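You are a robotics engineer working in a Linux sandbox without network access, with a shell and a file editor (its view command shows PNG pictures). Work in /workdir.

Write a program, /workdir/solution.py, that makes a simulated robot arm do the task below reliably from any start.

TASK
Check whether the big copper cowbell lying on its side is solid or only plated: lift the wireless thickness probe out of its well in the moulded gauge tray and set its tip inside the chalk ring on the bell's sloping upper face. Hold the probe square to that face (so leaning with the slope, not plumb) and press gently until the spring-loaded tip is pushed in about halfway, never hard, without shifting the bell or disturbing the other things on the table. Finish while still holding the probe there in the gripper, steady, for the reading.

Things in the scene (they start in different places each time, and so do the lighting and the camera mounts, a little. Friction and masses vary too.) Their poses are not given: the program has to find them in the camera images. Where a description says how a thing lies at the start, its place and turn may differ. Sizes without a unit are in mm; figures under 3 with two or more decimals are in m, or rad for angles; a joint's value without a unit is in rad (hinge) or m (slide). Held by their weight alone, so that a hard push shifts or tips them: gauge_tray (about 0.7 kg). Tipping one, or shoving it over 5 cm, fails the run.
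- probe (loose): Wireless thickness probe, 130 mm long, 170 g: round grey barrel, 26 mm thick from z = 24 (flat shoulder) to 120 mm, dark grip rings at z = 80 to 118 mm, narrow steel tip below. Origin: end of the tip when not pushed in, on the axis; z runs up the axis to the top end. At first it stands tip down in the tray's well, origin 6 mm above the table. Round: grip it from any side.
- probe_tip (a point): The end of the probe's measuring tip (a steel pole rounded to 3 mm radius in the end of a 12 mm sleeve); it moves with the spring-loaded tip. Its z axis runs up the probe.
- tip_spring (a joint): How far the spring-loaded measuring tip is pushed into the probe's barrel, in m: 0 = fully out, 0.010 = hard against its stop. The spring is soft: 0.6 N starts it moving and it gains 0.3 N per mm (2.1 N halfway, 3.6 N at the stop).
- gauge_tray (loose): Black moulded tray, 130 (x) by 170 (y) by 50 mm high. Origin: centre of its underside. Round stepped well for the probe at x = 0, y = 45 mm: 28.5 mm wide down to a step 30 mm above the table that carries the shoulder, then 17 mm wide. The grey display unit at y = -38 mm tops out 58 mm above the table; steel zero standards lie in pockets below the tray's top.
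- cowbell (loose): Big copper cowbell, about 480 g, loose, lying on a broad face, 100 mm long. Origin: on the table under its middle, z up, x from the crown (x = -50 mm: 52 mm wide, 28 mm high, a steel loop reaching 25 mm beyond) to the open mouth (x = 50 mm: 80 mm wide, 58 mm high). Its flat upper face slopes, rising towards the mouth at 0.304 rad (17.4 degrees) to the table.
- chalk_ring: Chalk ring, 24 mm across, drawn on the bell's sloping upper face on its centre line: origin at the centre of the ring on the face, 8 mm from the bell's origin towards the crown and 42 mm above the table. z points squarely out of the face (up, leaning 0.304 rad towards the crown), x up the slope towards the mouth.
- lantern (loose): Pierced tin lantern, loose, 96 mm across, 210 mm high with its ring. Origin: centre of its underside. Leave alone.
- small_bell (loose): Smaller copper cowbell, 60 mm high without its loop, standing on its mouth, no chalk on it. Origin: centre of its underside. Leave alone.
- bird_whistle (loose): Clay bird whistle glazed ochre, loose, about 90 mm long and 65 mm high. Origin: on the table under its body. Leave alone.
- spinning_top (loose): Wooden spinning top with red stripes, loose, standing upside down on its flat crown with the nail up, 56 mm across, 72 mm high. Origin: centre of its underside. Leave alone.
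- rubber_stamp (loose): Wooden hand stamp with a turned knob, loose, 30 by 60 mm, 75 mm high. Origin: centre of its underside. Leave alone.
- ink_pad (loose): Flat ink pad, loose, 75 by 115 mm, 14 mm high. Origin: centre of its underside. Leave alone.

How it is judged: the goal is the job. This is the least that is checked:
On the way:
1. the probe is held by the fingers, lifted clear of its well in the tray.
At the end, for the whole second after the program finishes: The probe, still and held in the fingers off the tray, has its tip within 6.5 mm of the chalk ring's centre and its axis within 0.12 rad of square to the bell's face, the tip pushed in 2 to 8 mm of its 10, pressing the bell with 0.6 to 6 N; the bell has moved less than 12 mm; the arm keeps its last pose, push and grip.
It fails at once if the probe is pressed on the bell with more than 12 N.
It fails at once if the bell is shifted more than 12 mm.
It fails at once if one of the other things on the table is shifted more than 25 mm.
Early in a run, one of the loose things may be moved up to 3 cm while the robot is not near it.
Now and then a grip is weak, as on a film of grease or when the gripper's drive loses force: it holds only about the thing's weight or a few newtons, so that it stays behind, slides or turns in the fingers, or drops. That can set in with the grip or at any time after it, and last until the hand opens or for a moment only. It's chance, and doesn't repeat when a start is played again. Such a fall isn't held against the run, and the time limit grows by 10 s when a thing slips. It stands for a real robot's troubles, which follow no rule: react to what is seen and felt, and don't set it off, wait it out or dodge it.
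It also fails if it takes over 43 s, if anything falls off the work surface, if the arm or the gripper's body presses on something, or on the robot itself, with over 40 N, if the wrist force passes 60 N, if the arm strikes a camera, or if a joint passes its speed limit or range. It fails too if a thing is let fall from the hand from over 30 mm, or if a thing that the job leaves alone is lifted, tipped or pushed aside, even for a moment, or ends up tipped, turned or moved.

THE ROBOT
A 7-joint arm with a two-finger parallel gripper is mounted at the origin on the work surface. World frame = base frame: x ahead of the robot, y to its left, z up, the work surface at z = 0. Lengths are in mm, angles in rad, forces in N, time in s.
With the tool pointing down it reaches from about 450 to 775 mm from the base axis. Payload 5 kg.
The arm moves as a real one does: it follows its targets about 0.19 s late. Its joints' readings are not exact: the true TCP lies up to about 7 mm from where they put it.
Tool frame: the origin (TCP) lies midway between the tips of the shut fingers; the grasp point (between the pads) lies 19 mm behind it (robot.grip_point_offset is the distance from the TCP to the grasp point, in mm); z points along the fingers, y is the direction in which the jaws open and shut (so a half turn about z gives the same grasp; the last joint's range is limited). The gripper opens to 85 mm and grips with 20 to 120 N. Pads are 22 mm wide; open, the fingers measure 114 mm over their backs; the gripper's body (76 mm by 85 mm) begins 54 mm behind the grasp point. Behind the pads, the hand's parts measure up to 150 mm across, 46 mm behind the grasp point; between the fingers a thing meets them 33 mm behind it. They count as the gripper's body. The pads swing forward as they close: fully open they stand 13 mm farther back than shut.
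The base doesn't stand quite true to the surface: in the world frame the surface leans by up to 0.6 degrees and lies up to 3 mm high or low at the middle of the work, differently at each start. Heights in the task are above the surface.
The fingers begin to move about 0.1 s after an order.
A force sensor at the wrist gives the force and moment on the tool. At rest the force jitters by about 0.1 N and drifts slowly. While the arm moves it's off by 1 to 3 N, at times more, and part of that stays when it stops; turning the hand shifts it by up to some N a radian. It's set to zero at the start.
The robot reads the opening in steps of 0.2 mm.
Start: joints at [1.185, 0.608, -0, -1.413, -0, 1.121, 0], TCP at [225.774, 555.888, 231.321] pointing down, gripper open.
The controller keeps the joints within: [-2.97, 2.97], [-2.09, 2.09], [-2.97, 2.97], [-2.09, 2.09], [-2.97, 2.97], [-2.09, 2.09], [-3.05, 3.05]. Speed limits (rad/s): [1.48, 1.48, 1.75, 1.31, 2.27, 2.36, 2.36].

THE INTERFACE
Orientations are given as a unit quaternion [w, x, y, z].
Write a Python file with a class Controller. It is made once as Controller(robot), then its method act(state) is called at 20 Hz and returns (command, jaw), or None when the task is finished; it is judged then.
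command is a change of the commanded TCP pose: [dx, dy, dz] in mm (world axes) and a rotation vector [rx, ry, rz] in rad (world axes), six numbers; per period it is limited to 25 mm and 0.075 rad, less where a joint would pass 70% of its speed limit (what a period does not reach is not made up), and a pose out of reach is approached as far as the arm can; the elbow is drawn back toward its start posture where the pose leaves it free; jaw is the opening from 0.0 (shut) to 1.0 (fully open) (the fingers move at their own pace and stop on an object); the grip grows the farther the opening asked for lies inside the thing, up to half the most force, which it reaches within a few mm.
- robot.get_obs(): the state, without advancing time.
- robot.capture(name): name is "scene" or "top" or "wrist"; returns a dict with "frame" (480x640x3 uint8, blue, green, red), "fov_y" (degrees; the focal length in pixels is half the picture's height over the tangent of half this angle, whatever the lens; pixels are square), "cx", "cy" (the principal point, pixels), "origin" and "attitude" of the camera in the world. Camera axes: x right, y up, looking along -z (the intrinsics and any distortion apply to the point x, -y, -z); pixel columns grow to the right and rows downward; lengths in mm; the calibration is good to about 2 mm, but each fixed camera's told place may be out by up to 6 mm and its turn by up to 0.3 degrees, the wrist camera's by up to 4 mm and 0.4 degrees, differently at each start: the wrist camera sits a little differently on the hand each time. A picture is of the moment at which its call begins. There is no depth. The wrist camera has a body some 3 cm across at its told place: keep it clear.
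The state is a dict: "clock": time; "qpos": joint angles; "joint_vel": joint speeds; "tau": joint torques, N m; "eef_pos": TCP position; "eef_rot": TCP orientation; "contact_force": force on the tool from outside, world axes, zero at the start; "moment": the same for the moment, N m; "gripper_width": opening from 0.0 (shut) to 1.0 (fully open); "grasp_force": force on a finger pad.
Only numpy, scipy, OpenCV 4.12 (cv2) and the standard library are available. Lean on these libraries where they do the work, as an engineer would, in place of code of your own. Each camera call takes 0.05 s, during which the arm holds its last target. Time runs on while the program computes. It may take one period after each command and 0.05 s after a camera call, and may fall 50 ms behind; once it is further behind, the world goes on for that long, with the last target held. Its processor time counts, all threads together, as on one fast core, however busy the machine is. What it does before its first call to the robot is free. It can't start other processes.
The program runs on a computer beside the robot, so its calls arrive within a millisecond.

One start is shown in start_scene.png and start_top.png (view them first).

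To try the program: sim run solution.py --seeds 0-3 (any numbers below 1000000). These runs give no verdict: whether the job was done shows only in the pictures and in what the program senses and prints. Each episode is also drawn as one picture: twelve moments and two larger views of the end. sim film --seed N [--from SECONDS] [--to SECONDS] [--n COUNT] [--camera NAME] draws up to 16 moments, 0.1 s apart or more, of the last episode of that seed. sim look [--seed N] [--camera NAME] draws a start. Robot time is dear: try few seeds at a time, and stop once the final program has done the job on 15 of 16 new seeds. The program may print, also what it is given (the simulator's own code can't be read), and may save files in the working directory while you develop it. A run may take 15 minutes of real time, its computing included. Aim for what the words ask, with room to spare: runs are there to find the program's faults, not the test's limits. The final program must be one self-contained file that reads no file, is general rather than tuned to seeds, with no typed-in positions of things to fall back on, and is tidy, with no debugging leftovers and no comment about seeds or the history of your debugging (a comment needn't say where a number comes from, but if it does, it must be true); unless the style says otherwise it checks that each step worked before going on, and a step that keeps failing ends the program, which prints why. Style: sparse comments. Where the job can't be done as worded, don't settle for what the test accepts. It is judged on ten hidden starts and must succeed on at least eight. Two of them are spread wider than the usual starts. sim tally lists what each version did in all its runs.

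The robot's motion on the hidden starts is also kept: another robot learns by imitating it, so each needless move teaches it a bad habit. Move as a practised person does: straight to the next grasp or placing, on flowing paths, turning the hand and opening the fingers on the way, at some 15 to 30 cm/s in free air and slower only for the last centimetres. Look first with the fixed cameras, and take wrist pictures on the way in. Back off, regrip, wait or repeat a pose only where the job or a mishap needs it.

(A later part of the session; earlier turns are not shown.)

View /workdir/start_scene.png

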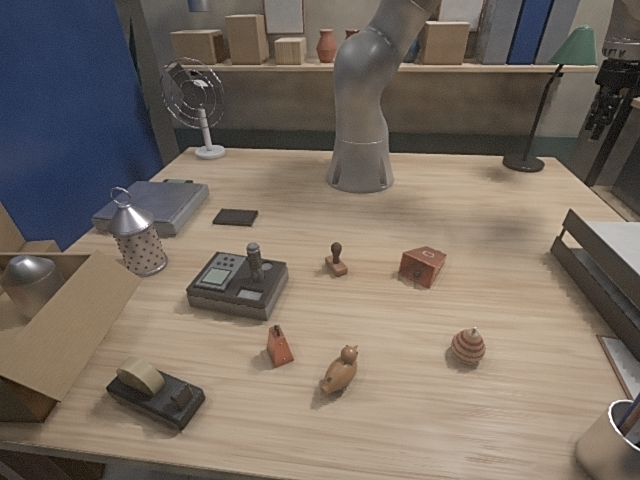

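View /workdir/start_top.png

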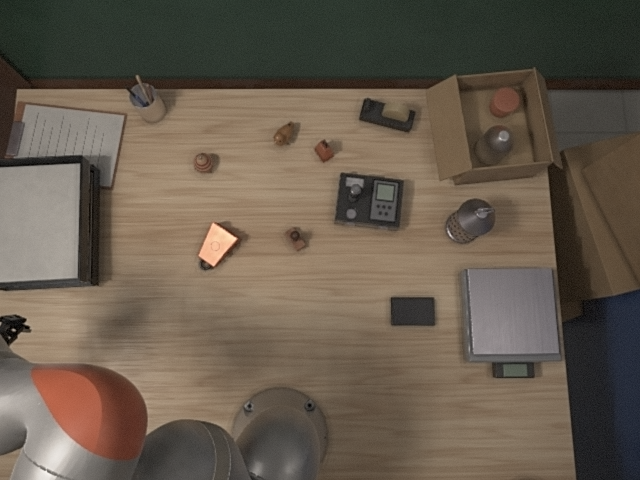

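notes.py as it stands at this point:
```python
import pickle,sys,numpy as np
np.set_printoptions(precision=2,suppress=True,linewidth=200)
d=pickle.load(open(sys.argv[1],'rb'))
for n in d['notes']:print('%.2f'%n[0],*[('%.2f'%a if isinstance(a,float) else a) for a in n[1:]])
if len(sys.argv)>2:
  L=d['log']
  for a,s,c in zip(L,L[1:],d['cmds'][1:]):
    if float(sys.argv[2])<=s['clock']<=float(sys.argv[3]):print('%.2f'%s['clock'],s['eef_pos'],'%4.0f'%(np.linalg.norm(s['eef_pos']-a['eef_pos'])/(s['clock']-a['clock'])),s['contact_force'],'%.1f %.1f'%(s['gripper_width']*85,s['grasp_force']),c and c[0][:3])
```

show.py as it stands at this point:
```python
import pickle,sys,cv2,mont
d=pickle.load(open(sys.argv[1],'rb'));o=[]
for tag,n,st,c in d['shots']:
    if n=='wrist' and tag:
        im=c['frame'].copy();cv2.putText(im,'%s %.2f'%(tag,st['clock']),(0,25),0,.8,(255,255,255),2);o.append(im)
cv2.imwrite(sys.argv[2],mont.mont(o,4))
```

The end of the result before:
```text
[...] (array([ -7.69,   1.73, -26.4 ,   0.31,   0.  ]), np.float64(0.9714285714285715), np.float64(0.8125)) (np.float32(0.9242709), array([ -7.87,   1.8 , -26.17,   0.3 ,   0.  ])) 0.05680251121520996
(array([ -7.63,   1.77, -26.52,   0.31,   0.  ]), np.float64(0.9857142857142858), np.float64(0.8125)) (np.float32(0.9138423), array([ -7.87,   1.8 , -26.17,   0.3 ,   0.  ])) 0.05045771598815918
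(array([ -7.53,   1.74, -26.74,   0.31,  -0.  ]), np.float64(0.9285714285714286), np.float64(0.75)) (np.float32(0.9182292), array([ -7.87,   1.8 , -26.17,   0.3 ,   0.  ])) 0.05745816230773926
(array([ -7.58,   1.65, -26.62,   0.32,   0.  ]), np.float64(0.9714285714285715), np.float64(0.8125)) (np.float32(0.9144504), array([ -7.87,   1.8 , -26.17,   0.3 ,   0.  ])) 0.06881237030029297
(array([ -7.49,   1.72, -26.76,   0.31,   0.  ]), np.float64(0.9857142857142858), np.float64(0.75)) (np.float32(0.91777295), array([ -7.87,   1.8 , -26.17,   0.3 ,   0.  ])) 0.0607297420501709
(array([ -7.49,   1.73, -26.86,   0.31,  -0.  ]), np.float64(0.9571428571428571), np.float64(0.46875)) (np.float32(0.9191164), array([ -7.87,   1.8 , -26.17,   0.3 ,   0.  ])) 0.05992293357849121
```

```bash
cd /workdir; cat solution.py hook.py > dev.py; sim run dev.py --seeds 0-3
```

```text
seed 0: ran (11.15 s)
  peaks (forces smoothed over 0.04 s; joint_speed as a share of its limit): {'wrist_N': 3.82, 'joint_speed': 0.47}
  printed:
    depth 5.354642109166251 5.037352401293024 [ 0.17  0.55 -5.39]
    /workdir/d/r2182_930_98.pkl mount [-0.28 -1.88 -0.43] min grip 58.6
seed 1: ran (7.85 s)
  peaks (forces smoothed over 0.04 s; joint_speed as a share of its limit): {'wrist_N': 2.01, 'joint_speed': 0.34}
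  printed:
    Stopped: the wrist camera does not find the tray
    /workdir/d/r2122_739_65.pkl mount [-1.03  1.97 -1.02] min grip 0.0
seed 2: ran (10.65 s)
  peaks (forces smoothed over 0.04 s; joint_speed as a share of its limit): {'wrist_N': 5.8, 'joint_speed': 0.46}
  printed:
    depth 4.849406760562242 4.914755779737611 [ 0.15  0.37 -3.2 ]
    /workdir/d/r2094_675_93.pkl mount [ 0.17 -1.28 -2.44] min grip 58.6
seed 3: ran (11.75 s)
  peaks (forces smoothed over 0.04 s; joint_speed as a share of its limit): {'wrist_N': 5.74, 'joint_speed': 0.42}
  printed:
    depth 4.821132151280538 4.992922638028546 [-0.1  -0.13 -7.1 ]
    /workdir/d/r2108_786_104.pkl mount [-2.72 -0.79 -0.25] min grip 58.5
seed 0 drawn, picture: /workdir/pics/film_9_0.png
seed 1 drawn, picture: /workdir/pics/film_9_1.png
seed 2 drawn, picture: /workdir/pics/film_9_2.png
seed 3 drawn, picture: /workdir/pics/film_9_3.png
4 run
```

```bash
cd /workdir; python3 notes.py d/r2122_739_65.pkl; python3 notes.py d/r2094_675_93.pkl 0 20;python3 notes.py d/r2108_786_104.pkl; python3 show.py d/r2122_739_65.pkl a.png
```

View /workdir/a.png

View /workdir/pics/film_9_3.png

```text
3.00 tray False [ 524.   -266.      0.      0.44]
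3.20 tray False [ 524.   -266.      0.      0.44]
3.40 tray False [ 524.   -266.      0.      0.44]
3.60 tray False [ 524.   -266.      0.      0.44]
3.80 tray False [ 524.   -266.      0.      0.44]
4.00 tray False [ 524.   -266.      0.      0.44]
4.20 tray False [ 524.   -266.      0.      0.44]
4.40 tray False [ 524.   -266.      0.      0.44]
4.60 tray False [ 524.   -266.      0.      0.44]
4.80 tray False [ 524.   -266.      0.      0.44]
5.00 tray False [ 524.   -266.      0.      0.44]
5.20 tray False [ 524.   -266.      0.      0.44]
5.40 tray False [ 524.   -266.      0.      0.44]
5.60 tray False [ 524.   -266.      0.      0.44]
5.80 tray False [ 524.   -266.      0.      0.44]
6.00 tray False [ 524.   -266.      0.      0.44]
6.20 tray False [ 524.   -266.      0.      0.44]
6.40 tray False [ 524.   -266.      0.      0.44]
1.80 tray True [546.04 145.86  12.07  -0.43]
2.00 tray True [546.78 144.89  10.38  -0.43]
2.20 tray True [546.47 144.36   8.36  -0.43]
2.40 tray True [545.84 144.82   7.13  -0.43]
2.60 tray True [545.56 145.34   7.04  -0.43]
2.80 tray True [545.52 145.45   7.    -0.43]
4.15 hold [  0.38  -0.38 -21.82   0.31   0.  ] 0.99 0.12 (np.float32(0.9279816), array([  0.31,  -0.38, -21.62,   0.31,   0.  ]))
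4.35 hold [  0.54  -0.34 -22.03   0.32  -0.  ] 1.00 0.50 (np.float32(0.9262005), array([  0.43,  -0.38, -21.66,   0.31,   0.  ]))
4.70 hold [  0.6   -0.39 -22.07   0.32   0.  ] 0.99 0.62 (np.float32(0.94200647), array([  0.51,  -0.34, -22.11,   0.32,  -0.  ]))
5.05 hold [  0.54  -0.4  -21.99   0.32   0.  ] 0.99 0.72 (np.float32(0.95287234), array([  0.57,  -0.39, -22.14,   0.32,   0.  ]))
5.40 hold [  0.45  -0.37 -21.86   0.32   0.  ] 0.99 0.69 (np.float32(0.9395162), array([  0.5 ,  -0.4 , -22.12,   0.32,   0.  ]))
5.75 hold [  0.39  -0.4  -21.81   0.32   0.  ] 0.99 0.91 (np.float32(0.9237801), array([  0.5 ,  -0.37, -21.69,   0.32,   0.  ]))
5.95 hold [  0.37  -0.37 -21.79   0.32  -0.  ] 0.97 0.88 (np.float32(0.9380678), array([  0.44,  -0.4 , -21.67,   0.32,   0.  ]))
5.95 ring True [ 529.12 -181.07   38.45   -0.65]
6.15 hold [  0.34  -0.35 -21.77   0.31  -0.  ] 0.97 0.88 (np.float32(0.9453458), array([  0.41,  -0.37, -21.66,   0.32,  -0.  ]))
6.15 ring True [ 531.43 -178.78   39.97   -0.65]
6.35 hold [  0.35  -0.38 -21.77   0.31  -0.  ] 0.97 0.81 (np.float32(0.95600665), array([  0.38,  -0.35, -21.65,   0.31,  -0.  ]))
6.35 ring True [ 533.09 -177.13   41.62   -0.65]
6.55 hold [  0.37  -0.38 -21.79   0.32   0.  ] 0.99 0.81 (np.float32(0.95650536), array([  0.39,  -0.38, -21.65,   0.31,  -0.  ]))
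6.55 ring True [ 535.96 -178.17   46.01   -0.65]
6.75 hold [  0.38  -0.41 -21.84   0.32   0.  ] 0.99 0.84 (np.float32(0.9420292), array([  0.41,  -0.38, -21.66,   0.32,   0.  ]))
6.75 ring True [ 536.36 -178.3    46.39   -0.64]
6.95 hold [  0.38  -0.4  -21.83   0.32   0.  ] 0.99 0.84 (np.float32(0.9363422), array([  0.44,  -0.41, -21.67,   0.32,   0.  ]))
6.95 ring True [ 536.25 -178.05   46.19   -0.64]
7.15 hold [  0.38  -0.39 -21.87   0.32   0.  ] 0.99 0.72 (np.float32(0.9355795), array([  0.43,  -0.4 , -21.67,   0.32,   0.  ]))
7.15 ring False [ 536.25 -178.05   46.19   -0.64]
9.30 hold [  0.4   -0.4  -21.87   0.32   0.  ] 0.99 0.47 (np.float32(0.9308778), array([  0.44,  -0.39, -21.67,   0.32,   0.  ]))
9.30 ring False [ 536.25 -178.05   46.19   -0.64]
0.15 [225.79 555.88 231.32]    0 [-0.06  0.03  0.04] 85.1 0.0 [ 1.16 -1.27 -0.12]
0.20 [225.85 555.83 231.31]    2 [-0.25  0.08 -0.15] 85.1 0.0 [ 2.17 -2.38 -0.22]
0.25 [226.03 555.62 231.3 ]    5 [-0.27  0.09  0.17] 85.1 0.0 [ 3.39 -3.7  -0.35]
0.30 [226.6  554.94 231.23]   18 [-0.59  0.41 -0.07] 85.1 0.0 [ 4.72 -5.15 -0.49]
0.35 [227.77 553.66 231.1 ]   35 [-1.01  0.43 -0.09] 85.1 0.0 [ 6.04 -6.6  -0.62]
0.40 [229.76 551.42 230.84]   60 [-1.17  0.78 -0.33] 85.1 0.0 [ 7.26 -7.93 -0.75]
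0.45 [232.77 548.22 230.57]   88 [-0.83  0.74 -0.34] 85.1 0.0 [ 8.27 -9.03 -0.85]
0.50 [236.89 543.79 230.15]  121 [-1.13  0.76 -0.07] 85.1 0.0 [ 8.99 -9.82 -0.93]
0.55 [242.21 538.1  229.6 ]  156 [-0.82  1.27  0.53] 85.1 0.0 [  9.37 -10.23  -0.97]
0.60 [248.65 531.23 228.95]  189 [-1.46  1.   -0.03] 85.1 0.0 [  9.43 -10.3   -0.97]
0.65 [256.05 523.32 228.18]  217 [-1.39  1.27  0.16] 85.1 0.0 [  9.43 -10.3   -0.97]
0.70 [264.2  514.61 227.38]  239 [0.27 0.71 0.42] 85.1 0.0 [  9.43 -10.3   -0.97]
0.75 [272.88 505.28 226.47]  255 [-0.09 -0.14 -0.31] 85.1 0.0 [  9.43 -10.3   -0.97]
0.80 [281.88 495.6  225.57]  265 [-0.55  0.05  1.19] 85.1 0.0 [  9.43 -10.3   -0.97]
0.85 [291.06 485.68 224.62]  271 [-0.   -0.09  0.07] 85.1 0.0 [  9.43 -10.3   -0.97]
0.90 [300.32 475.61 223.66]  274 [ 0.4  -0.71  0.41] 85.1 0.0 [  9.43 -10.3   -0.97]
0.95 [309.66 465.46 222.71]  277 [-0.17 -0.05  0.19] 85.1 0.0 [  9.43 -10.3   -0.97]
1.00 [319.05 455.24 221.74]  278 [-0.09  0.36  0.77] 85.1 0.0 [  9.43 -10.3   -0.97]
1.05 [328.46 445.02 220.79]  279 [-0.   -0.56  0.09] 85.1 0.0 [  9.43 -10.3   -0.97]
1.10 [337.86 434.75 219.81]  279 [ 0.15 -0.33  0.35] 85.1 0.0 [  9.43 -10.3   -0.97]
1.15 [347.25 424.49 218.83]  279 [-0.32 -0.73  1.04] 85.1 0.0 [  9.43 -10.3   -0.97]
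1.20 [356.66 414.2  217.85]  280 [-0.9  -0.38 -0.19] 85.1 0.0 [  9.43 -10.3   -0.97]
1.25 [366.1  403.94 216.9 ]  279 [-0.29 -0.56 -0.57] 85.1 0.0 [  9.43 -10.3   -0.97]
1.30 [375.52 393.67 215.94]  279 [ 0.02 -1.25 -0.35] 85.1 0.0 [  9.43 -10.3   -0.97]
1.35 [384.93 383.4  214.97]  279 [-0.95 -0.43 -0.98] 85.1 0.0 [  9.43 -10.3   -0.97]
1.40 [394.34 373.1  213.99]  280 [ 0.53 -1.07 -1.09] 85.1 0.0 [  9.43 -10.3   -0.97]
1.45 [403.77 362.82 213.03]  280 [-0.1   0.04 -1.  ] 85.1 0.0 [  9.43 -10.3   -0.97]
1.50 [413.19 352.55 212.07]  279 [ 0.4  -0.78 -0.76] 85.1 0.0 [  9.43 -10.3   -0.97]
1.55 [422.61 342.25 211.06]  280 [ 0.11  0.2  -0.55] 85.1 0.0 [  9.43 -10.3   -0.97]
1.60 [432.04 331.99 210.13]  279 [ 0.01  0.49 -0.34] 85.1 0.0 [  9.43 -10.3   -0.97]
1.65 [441.47 321.72 209.17]  280 [-0.35 -0.15 -0.13] 85.1 0.0 [  9.43 -10.3   -1.04]
1.70 [450.9  311.43 208.21]  280 [ 0.05 -0.68 -0.5 ] 85.1 0.0 [  9.43 -10.3   -1.42]
1.75 [460.34 301.16 207.25]  280 [-0.25 -0.83 -0.25] 85.1 0.0 [  9.43 -10.3   -2.14]
1.80 [469.77 290.85 206.23]  280 [-0.43 -0.13 -0.03] 85.1 0.0 [ 13.19 -14.64  -4.27]
1.90 [487.77 271.09 203.74]  268 [ 1.   -2.47  0.84] 85.1 0.0 [  8.52 -10.11  -3.08]
1.95 [495.18 262.85 202.35]  223 [-2.29  0.71  0.63] 85.1 0.0 [ 7.44 -9.54 -2.83]
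2.00 [503.28 253.97 200.43]  243 [-1.51  0.92  0.09] 79.5 0.0 [ 11.36 -15.47  -5.98]
2.10 [519.1  235.56 195.65]  247 [ 1.44 -1.97 -0.86] 65.8 0.0 [ 4.88 -6.31 -4.27]
2.15 [525.53 227.69 193.33]  208 [-1.23  0.6   0.4 ] 61.4 0.0 [ 4.17 -4.92 -4.83]
2.20 [532.32 219.18 190.36]  226 [-0.06  0.17 -0.03] 61.1 0.0 [ 5.12 -5.73 -7.97]
2.30 [543.96 203.98 183.14]  205 [ 1.51 -1.99 -0.65] 61.1 0.0 [ 0.9  -1.15 -2.39]
2.35 [548.14 198.63 179.71]  152 [ 0.09 -0.16  0.86] 61.1 0.0 [ 0.2  -0.44 -1.45]
2.40 [551.84 194.02 175.75]  142 [-0.08 -0.94 -0.08] 61.1 0.0 [-0.25 -0.15 -1.66]
2.50 [556.6  187.86 169.13]  102 [ 0.26 -1.16 -0.9 ] 61.1 0.0 [-0.21  0.08 -1.27]
2.55 [557.79 186.21 166.97]   59 [-0.12 -0.95 -0.19] 61.1 0.0 [-0.22  0.14 -1.92]
2.60 [558.5  185.16 165.18]   44 [ 0.06 -0.79  0.07] 61.1 0.0 [-0.3   0.25 -6.13]
2.70 [559.   184.21 162.03]   33 [-0.54 -0.73  0.05] 61.1 0.0 [-0.09  0.14 -4.22]
2.75 [559.09 184.05 160.35]   34 [-0.11 -0.16  0.71] 61.1 0.0 [-0.09  0.15 -4.97]
2.80 [559.08 184.02 157.76]   52 [-0.57 -0.37  0.23] 61.1 0.0 [ -0.12   0.2  -11.47]
2.90 [558.85 184.13 150.94]   68 [-0.92 -0.07 -0.57] 61.1 0.0 [-0.01  0.03 -6.  ]
2.95 [558.86 184.22 147.26]   74 [-0.42 -0.69  1.83] 61.1 0.0 [-0.01  0.03 -5.81]
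3.00 [558.86 184.33 142.18]  102 [-0.11 -0.56  0.84] 61.1 0.0 [-0.    0.02 -5.37]
3.05 [558.77 184.41 136.44]  115 [-0.32 -0.91  0.35] 61.1 0.0 [-0.    0.01 -4.71]
3.10 [558.72 184.46 130.61]  117 [-0.27 -0.09 -0.32] 61.1 0.0 [-0.   0.  -3.9]
3.15 [558.67 184.51 124.92]  114 [ 0.1  -0.52  0.1 ] 61.1 0.0 [ 0.  0. -3.]
3.20 [558.61 184.53 119.59]  106 [-0.62 -0.58 -0.14] 61.1 0.0 [ 0.    0.   -2.11]
3.25 [558.58 184.55 114.78]   96 [-0.56 -0.56 -0.44] 61.1 0.0 [ 0.    0.   -1.29]
3.30 [558.53 184.57 110.64]   83 [-0.15 -0.78 -0.49] 61.1 0.0 [ 0.    0.   -0.64]
3.35 [558.51 184.56 107.23]   68 [-0.   -0.76 -0.31] 61.1 0.0 [ 0.   0.  -0.2]
3.40 [558.48 184.55 104.58]   53 [-0.36 -0.44 -0.58] 61.1 0.0 [ 0.    0.   -0.01]
3.45 [558.47 184.56 102.65]   38 [-0.6  -0.3  -0.48] 61.1 0.0 [0. 0. 0.]
3.50 [558.47 184.55 101.34]   26 [-0.36 -0.41 -0.23] 61.1 0.0 [0. 0. 0.]
3.55 [558.47 184.57 100.49]   17 [-0.2  -0.45 -0.08] 61.1 0.0 [0. 0. 0.]
3.60 [558.48 184.58  99.98]   10 [-0.38 -0.41  0.14] 61.1 0.0 [0. 0. 0.]
3.65 [558.49 184.59  99.68]    6 [-0.37 -0.58 -0.16] 55.3 0.0 [0. 0. 0.]
3.70 [558.49 184.59  99.5 ]    4 [-0.45 -0.48  0.07] 48.1 0.0 [0. 0. 0.]
3.75 [558.5  184.61  99.38]    2 [-0.48 -0.38  0.18] 40.5 0.0 [0. 0. 0.]
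3.80 [558.51 184.59  99.31]    2 [-0.29 -0.42  0.19] 33.1 0.0 [0. 0. 0.]
3.85 [558.5  184.6   99.26]    1 [-0.82  0.79  3.3 ] 25.8 5.5 [0. 0. 0.]
3.90 [558.52 184.67  99.42]    3 [-0.75  0.36  4.71] 24.4 58.5 [0. 0. 0.]
3.95 [558.52 184.69  99.41]    1 [-0.78  0.4   5.83] 24.4 58.7 [0.   0.   0.74]
4.05 [558.52 184.68  99.42]    0 [-0.86  0.21  6.01] 24.4 58.7 [0.  0.  1.7]
4.10 [558.52 184.67  99.47]    1 [-0.84  0.25  2.81] 24.4 58.6 [0.   0.   3.13]
4.15 [558.49 184.63  99.65]    4 [-0.48 -0.36 -2.05] 24.4 58.9 [ 0.    0.   11.27]
4.25 [558.45 184.6  101.69]   20 [-0.11 -0.29 -1.89] 24.4 58.8 [0.   0.   8.05]
4.30 [558.38 184.57 103.79]   42 [-0.15 -0.39 -3.99] 24.4 58.8 [0.  0.  9.3]
4.35 [558.33 184.57 107.96]   84 [-0.69 -0.33 -3.44] 24.4 58.9 [ 0.    0.   19.99]
4.45 [558.54 184.65 120.09]  121 [ 0.02  0.15 -0.99] 24.4 58.9 [ 0.    0.   10.14]
4.50 [558.5  184.64 126.73]  133 [-1.31  0.29 -3.76] 24.4 58.9 [0.   0.   9.36]
4.55 [558.51 184.66 135.69]  179 [-0.44 -0.11 -2.87] 24.4 58.9 [-0.02 -0.09  8.11]
4.60 [558.67 184.71 145.64]  199 [-0.13 -0.43 -1.35] 24.4 58.9 [-0.13 -0.64  6.53]
4.65 [558.77 184.72 155.52]  198 [-0.16 -0.73 -0.69] 24.4 59.0 [-0.33 -1.69  4.77]
4.70 [558.8  184.65 164.78]  185 [-0.28 -0.52 -0.18] 24.4 59.0 [-1.58 -8.1   4.5 ]
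4.80 [558.65 183.73 179.78]  150 [ 0.23  0.19 -0.05] 24.4 59.0 [-1.34 -6.86  0.3 ]
4.85 [558.34 182.44 184.87]  105 [ 0.22  1.86 -1.53] 24.4 59.0 [-1.71 -8.79 -0.39]
4.90 [557.71 179.56 188.95]  101 [ 0.07  1.09 -0.82] 24.4 59.0 [ -2.06 -10.56  -0.61]
4.95 [556.84 174.97 191.92]  111 [-0.03  1.2  -1.03] 24.4 59.0 [ -2.35 -12.03  -0.69]
5.00 [555.69 168.82 193.72]  130 [-0.39  0.96 -2.27] 24.4 59.0 [ -2.55 -13.08  -0.75]
5.05 [554.25 161.12 194.64]  158 [-0.59  1.23 -1.47] 24.4 59.0 [ -3.82 -19.57  -1.12]
5.15 [550.78 142.27 195.  ]  192 [-0.99 -2.68 -1.72] 24.4 59.0 [ -2.68 -13.72  -0.79]
5.20 [549.08 133.49 194.8 ]  179 [ 0.21  1.66 -2.47] 24.4 58.9 [ -2.68 -13.72  -0.79]
5.25 [547.13 123.18 194.34]  210 [ 0.45  1.43 -1.41] 24.4 58.9 [ -2.68 -13.72  -0.79]
5.30 [544.96 111.39 193.76]  240 [-0.46  0.66 -2.44] 24.4 58.9 [ -2.68 -13.72  -0.79]
5.35 [542.63  98.82 193.12]  256 [-0.25  0.37 -2.11] 24.4 58.9 [ -2.68 -13.72  -0.79]
5.40 [540.18  85.77 192.43]  266 [-0.8   1.06 -1.69] 24.4 58.9 [ -3.82 -19.6   -1.12]
5.50 [535.18  60.1  191.05]  262 [-2.2  -3.19 -1.81] 24.4 58.9 [ -2.68 -13.72  -0.79]
5.55 [533.01  49.39 190.45]  219 [-0.93  1.6  -1.45] 24.4 58.9 [ -2.68 -13.72  -0.79]
5.60 [530.71  37.57 189.73]  241 [-0.71  1.62 -1.08] 24.4 58.9 [ -2.68 -13.72  -0.79]
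5.65 [528.25  24.78 188.98]  261 [-0.81  0.45 -2.14] 24.4 58.9 [ -2.68 -13.72  -0.79]
5.70 [525.71  11.55 188.22]  270 [-0.13 -0.09 -1.58] 24.4 58.9 [ -2.68 -13.72  -0.79]
5.75 [523.1   -1.89 187.44]  274 [-0.1  -0.61 -1.62] 24.4 58.9 [ -3.83 -19.64  -1.13]
5.85 [517.95 -27.88 185.99]  265 [-1.84 -3.86 -1.47] 24.4 58.9 [ -2.64 -13.52  -0.78]
5.90 [515.74 -38.66 185.35]  220 [-0.    0.49 -1.39] 24.4 58.9 [ -2.5  -12.82  -0.74]
5.95 [513.45 -50.5  184.63]  242 [-1.12  0.31 -2.09] 24.4 58.9 [ -4.23 -19.71  -1.39]
6.05 [508.6  -74.98 183.25]  250 [-2.51 -2.6  -0.7 ] 24.4 58.9 [-2.81 -9.92 -1.17]
6.10 [506.48 -85.31 182.62]  211 [-0.77  1.57 -1.72] 24.4 58.9 [-2.85 -8.44 -1.31]
6.15 [504.14 -96.59 181.84]  231 [-0.95  0.51 -1.69] 24.4 58.9 [ -3.46 -10.06  -1.57]
6.25 [ 498.9  -117.65  180.01]  218 [-1.96 -3.48 -1.59] 24.4 59.0 [-0.  -1.4  0.1]
6.30 [ 496.67 -125.48  179.14]  164 [-0.28 -0.5  -1.74] 24.4 59.0 [ 0.58 -0.09  0.1 ]
6.35 [ 494.53 -132.56  178.31]  149 [-1.77 -0.58 -1.78] 24.4 59.0 [ 1.5   0.42 -1.48]
6.45 [ 492.03 -141.7   177.35]   95 [-1.33 -1.59 -1.3 ] 24.4 59.0 [ 0.96 -0.03 -1.81]
6.50 [ 491.54 -144.04  176.94]   49 [-1.71 -1.46 -1.43] 24.4 59.0 [ 1.2  -0.14 -2.57]
6.55 [ 491.66 -145.4   176.27]   31 [-1.07 -0.77 -1.44] 24.4 59.0 [ 2.98 -1.18 -7.15]
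6.65 [ 492.78 -146.68  173.83]   30 [-1.32 -0.48 -2.01] 24.4 59.0 [ 1.91 -1.15 -3.92]
6.70 [ 493.64 -147.11  172.11]   39 [-1.18  0.01 -0.74] 24.4 59.0 [ 2.09 -1.28 -3.98]
6.75 [ 494.94 -147.7   169.31]   63 [-0.76  0.16 -1.11] 24.4 59.0 [ 3.54 -2.31 -8.62]
6.85 [ 498.02 -149.27  162.63]   75 [-0.71 -0.32 -1.63] 24.4 59.0 [ 1.24 -0.91 -4.32]
6.90 [ 499.52 -150.14  159.28]   76 [-1.44 -0.09 -0.34] 24.4 59.0 [ 1.04 -0.77 -3.72]
6.95 [ 501.37 -151.22  155.2 ]   92 [-0.72 -0.21 -1.31] 24.4 59.0 [ 1.42 -1.06 -5.14]
7.05 [ 504.4  -153.24  146.89]   91 [-0.83 -0.18 -2.4 ] 24.4 59.0 [ 0.37 -0.28 -1.43]
7.10 [ 505.54 -154.01  143.59]   71 [-0.92 -0.15 -1.32] 24.4 59.0 [ 0.19 -0.15 -0.78]
7.15 [ 506.55 -154.72  140.29]   70 [-0.36 -0.28 -1.72] 24.4 59.0 [ 0.08 -0.06 -0.34]
7.25 [ 507.91 -155.74  135.44]   51 [-1.11 -0.49 -2.26] 24.4 58.9 [0. 0. 0.]
7.30 [ 508.34 -156.03  134.01]   30 [-0.78 -0.38 -1.83] 24.4 58.9 [0. 0. 0.]
7.35 [ 508.61 -156.23  133.04]   21 [-1.18 -0.15 -1.97] 24.4 58.9 [0. 0. 0.]
7.40 [ 508.79 -156.34  132.43]   13 [-1.09 -0.25 -1.77] 24.4 58.9 [0. 0. 0.]
7.45 [ 508.9  -156.44  132.03]    8 [-0.98 -0.29 -1.79] 24.4 58.9 [ 0. -0. -0.]
7.50 [ 508.98 -156.49  131.79]    5 [-1.04 -0.27 -1.59] 24.4 58.9 [ 0.01 -0.01 -0.03]
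7.55 [ 509.02 -156.5   131.66]    3 [-0.97 -0.23 -1.58] 24.4 58.9 [ 0.02 -0.01 -0.07]
7.60 [ 509.06 -156.54  131.58]    2 [-1.11 -0.15 -1.65] 24.4 58.9 [ 0.   -0.21 -0.15]
7.65 [ 509.08 -156.54  131.51]    1 [-1.16 -0.33 -1.63] 24.4 58.9 [ 0.02 -0.22 -0.22]
7.70 [ 509.09 -156.57  131.43]    2 [-1.01  0.05 -1.63] 24.4 58.9 [ 0.04 -0.24 -0.29]
7.75 [ 509.12 -156.64  131.34]    2 [-1.2  -0.15 -1.76] 24.4 58.9 [ 0.06 -0.25 -0.37]
7.80 [ 509.13 -156.79  131.21]    4 [-1.17 -0.19 -1.48] 24.4 58.9 [ 0.08 -0.24 -0.45]
7.85 [ 509.16 -156.96  131.01]    5 [-1.21 -0.25 -1.64] 24.4 58.9 [ 0.1  -0.24 -0.51]
7.90 [ 509.19 -157.15  130.75]    7 [-1.41 -0.29 -1.75] 24.4 58.9 [ 0.14 -0.1  -0.55]
7.95 [ 509.24 -157.37  130.42]    8 [-1.18 -0.25 -1.51] 24.4 58.9 [ 0.14 -0.11 -0.57]
8.00 [ 509.31 -157.59  130.03]    9 [-0.93 -0.34 -1.44] 24.4 58.9 [ 0.14 -0.11 -0.57]
8.05 [ 509.41 -157.75  129.58]   10 [-1.02 -0.21 -1.42] 24.4 58.9 [ 0.14 -0.11 -0.57]
8.10 [ 509.51 -157.91  129.1 ]   10 [-0.85 -0.36 -1.13] 24.4 58.9 [ 0.14 -0.11 -0.57]
8.15 [ 509.65 -158.05  128.58]   11 [-0.82 -0.32 -1.47] 24.4 58.9 [ 0.14 -0.11 -0.57]
8.20 [ 509.77 -158.2   128.04]   11 [-0.93 -0.26 -1.43] 24.4 58.9 [ 0.14 -0.11 -0.57]
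8.25 [ 509.91 -158.3   127.47]   12 [-1.12 -0.1  -1.57] 24.4 58.9 [ 0.14 -0.11 -0.57]
8.30 [ 510.04 -158.44  126.92]   12 [-1.1  -0.06 -1.5 ] 24.4 58.9 [ 0.14 -0.11 -0.57]
8.35 [ 510.19 -158.55  126.37]   12 [-0.96 -0.15 -1.5 ] 24.4 58.9 [ 0.14 -0.11 -0.57]
8.40 [ 510.31 -158.65  125.78]   12 [-1.08 -0.04 -0.79] 24.4 59.0 [ 0.14 -0.11 -0.57]
8.45 [ 510.48 -158.75  125.24]   12 [-1.01 -0.3  -0.74] 24.4 59.0 [ 0.08 -0.06 -0.3 ]
8.50 [ 510.61 -158.86  124.65]   12 [-1.12 -0.21 -0.62] 24.4 59.0 [ 0.09 -0.07 -0.38]
8.55 [ 510.75 -158.96  124.12]   11 [-1.19 -0.01 -0.52] 24.4 59.0 [ 0.11 -0.08 -0.42]
8.60 [ 510.87 -159.06  123.64]   10 [-1.26 -0.15 -0.4 ] 24.4 59.0 [ 0.09 -0.07 -0.35]
8.65 [ 510.98 -159.14  123.19]    9 [-1.28 -0.13 -0.12] 24.4 59.0 [ 0.04 -0.03 -0.18]
8.70 [ 511.1  -159.23  122.77]    9 [-1.36 -0.14 -0.  ] 24.4 59.1 [ 0.01 -0.01 -0.03]
8.75 [ 511.19 -159.29  122.38]    8 [-1.45 -0.06 -0.05] 24.4 59.1 [0. 0. 0.]
8.80 [ 511.24 -159.37  122.07]    6 [-1.51 -0.12  0.18] 24.4 59.1 [0. 0. 0.]
8.85 [ 511.32 -159.41  121.86]    5 [-1.51 -0.04  0.27] 24.4 59.1 [0. 0. 0.]
8.90 [ 511.35 -159.42  121.72]    3 [-1.41 -0.    0.19] 24.4 59.1 [0. 0. 0.]
8.95 [ 511.39 -159.43  121.63]    2 [-1.51 -0.05  0.26] 24.4 59.1 [0. 0. 0.]
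9.00 [ 511.39 -159.46  121.57]    1 [-1.51 -0.07  0.35] 24.4 59.1 [0. 0. 0.]
9.05 [ 511.39 -159.46  121.54]    1 [-1.43 -0.23  0.39] 24.4 59.1 [0. 0. 0.]
9.10 [ 511.41 -159.47  121.52]    0 [-1.53 -0.12  0.41] 24.4 59.1 [0. 0. 0.]
9.15 [ 511.39 -159.48  121.49]    1 [-1.49 -0.23  0.4 ] 24.4 59.1 [0. 0. 0.]
9.20 [ 511.39 -159.47  121.49]    0 [-1.65 -0.06  0.45] 24.4 59.2 [0. 0. 0.]
9.25 [ 511.41 -159.45  121.48]    1 [-1.55 -0.22  0.51] 24.4 59.2 [0. 0. 0.]
9.30 [ 511.41 -159.47  121.49]    0 [-1.63 -0.22  0.32] 24.4 59.2 None
2.60 tray True [ 520.82 -143.84    2.36    0.07]
2.80 tray True [ 521.94 -142.89    3.39    0.06]
3.00 tray True [ 523.71 -141.34    6.04    0.06]
3.20 tray True [ 524.19 -141.3     6.14    0.07]
3.40 tray True [ 524.52 -141.34    6.4     0.07]
3.60 tray True [ 524.6  -141.37    6.47    0.07]
4.90 hold [  0.2    0.03 -19.98   0.3    0.  ] 0.94 0.38 (np.float32(0.9339125), array([  0.19,   0.05, -19.9 ,   0.3 ,   0.  ]))
5.10 hold [  0.32   0.12 -20.14   0.3    0.  ] 0.96 0.44 (np.float32(0.9326215), array([  0.22,   0.03, -19.9 ,   0.3 ,   0.  ]))
5.45 hold [  0.45   0.1  -20.29   0.31   0.  ] 0.94 0.47 (np.float32(0.9282992), array([  0.38,   0.12, -19.95,   0.3 ,   0.  ]))
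5.80 hold [  0.39   0.1  -20.23   0.31   0.  ] 0.94 0.56 (np.float32(0.9341218), array([  0.42,   0.1 , -20.39,   0.31,   0.  ]))
6.15 hold [  0.4    0.03 -20.2    0.31   0.  ] 0.94 0.66 (np.float32(0.9143411), array([  0.35,   0.1 , -20.37,   0.31,   0.  ]))
6.45 hold [  0.3   -0.01 -20.05   0.31   0.01] 0.96 0.72 (np.float32(0.9007763), array([  0.46,   0.03, -19.99,   0.31,   0.  ]))
6.45 ring False [465.69 175.25  42.    -0.42]
6.65 hold [  0.26  -0.03 -19.91   0.32   0.01] 0.96 0.75 (np.float32(0.94498026), array([  0.34,  -0.01, -19.95,   0.31,   0.01]))
6.65 ring True [475.7  180.06  54.2   -0.48]
6.85 hold [  0.18  -0.04 -19.76   0.32   0.01] 0.97 0.72 (np.float32(0.93907034), array([  0.25,  -0.03, -19.92,   0.32,   0.01]))
6.85 ring True [474.45 181.73  52.92  -0.49]
7.05 hold [  0.12  -0.02 -19.58   0.32   0.01] 0.97 0.72 (np.float32(0.90384924), array([  0.14,  -0.04, -19.89,   0.32,   0.01]))
7.05 ring False [474.45 181.73  52.92  -0.49]
7.25 hold [  0.09  -0.03 -19.5    0.32   0.01] 0.99 0.69 (np.float32(0.9454617), array([  0.16,  -0.02, -19.47,   0.32,   0.01]))
7.25 ring False [474.45 181.73  52.92  -0.49]
7.45 hold [  0.03  -0.05 -19.35   0.32   0.01] 0.97 0.69 (np.float32(0.9455779), array([  0.11,  -0.03, -19.46,   0.32,   0.01]))
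7.45 ring True [474.37 182.92  51.98  -0.49]
7.65 hold [ -0.02  -0.06 -19.21   0.32   0.01] 0.96 0.78 (np.float32(0.9323831), array([  0.  ,  -0.05, -19.42,   0.32,   0.01]))
7.65 ring False [474.37 182.92  51.98  -0.49]
7.85 hold [ -0.12  -0.08 -19.08   0.32   0.01] 0.97 0.72 (np.float32(0.9093301), array([  0.04,  -0.06, -19.01,   0.32,   0.01]))
7.85 ring False [474.37 182.92  51.98  -0.49]
10.40 hold [ -0.14  -0.1  -18.98   0.32   0.01] 0.99 0.75 (np.float32(0.94941753), array([ -0.08,  -0.08, -18.97,   0.32,   0.01]))
10.40 ring True [474.69 182.74  51.06  -0.49]
```

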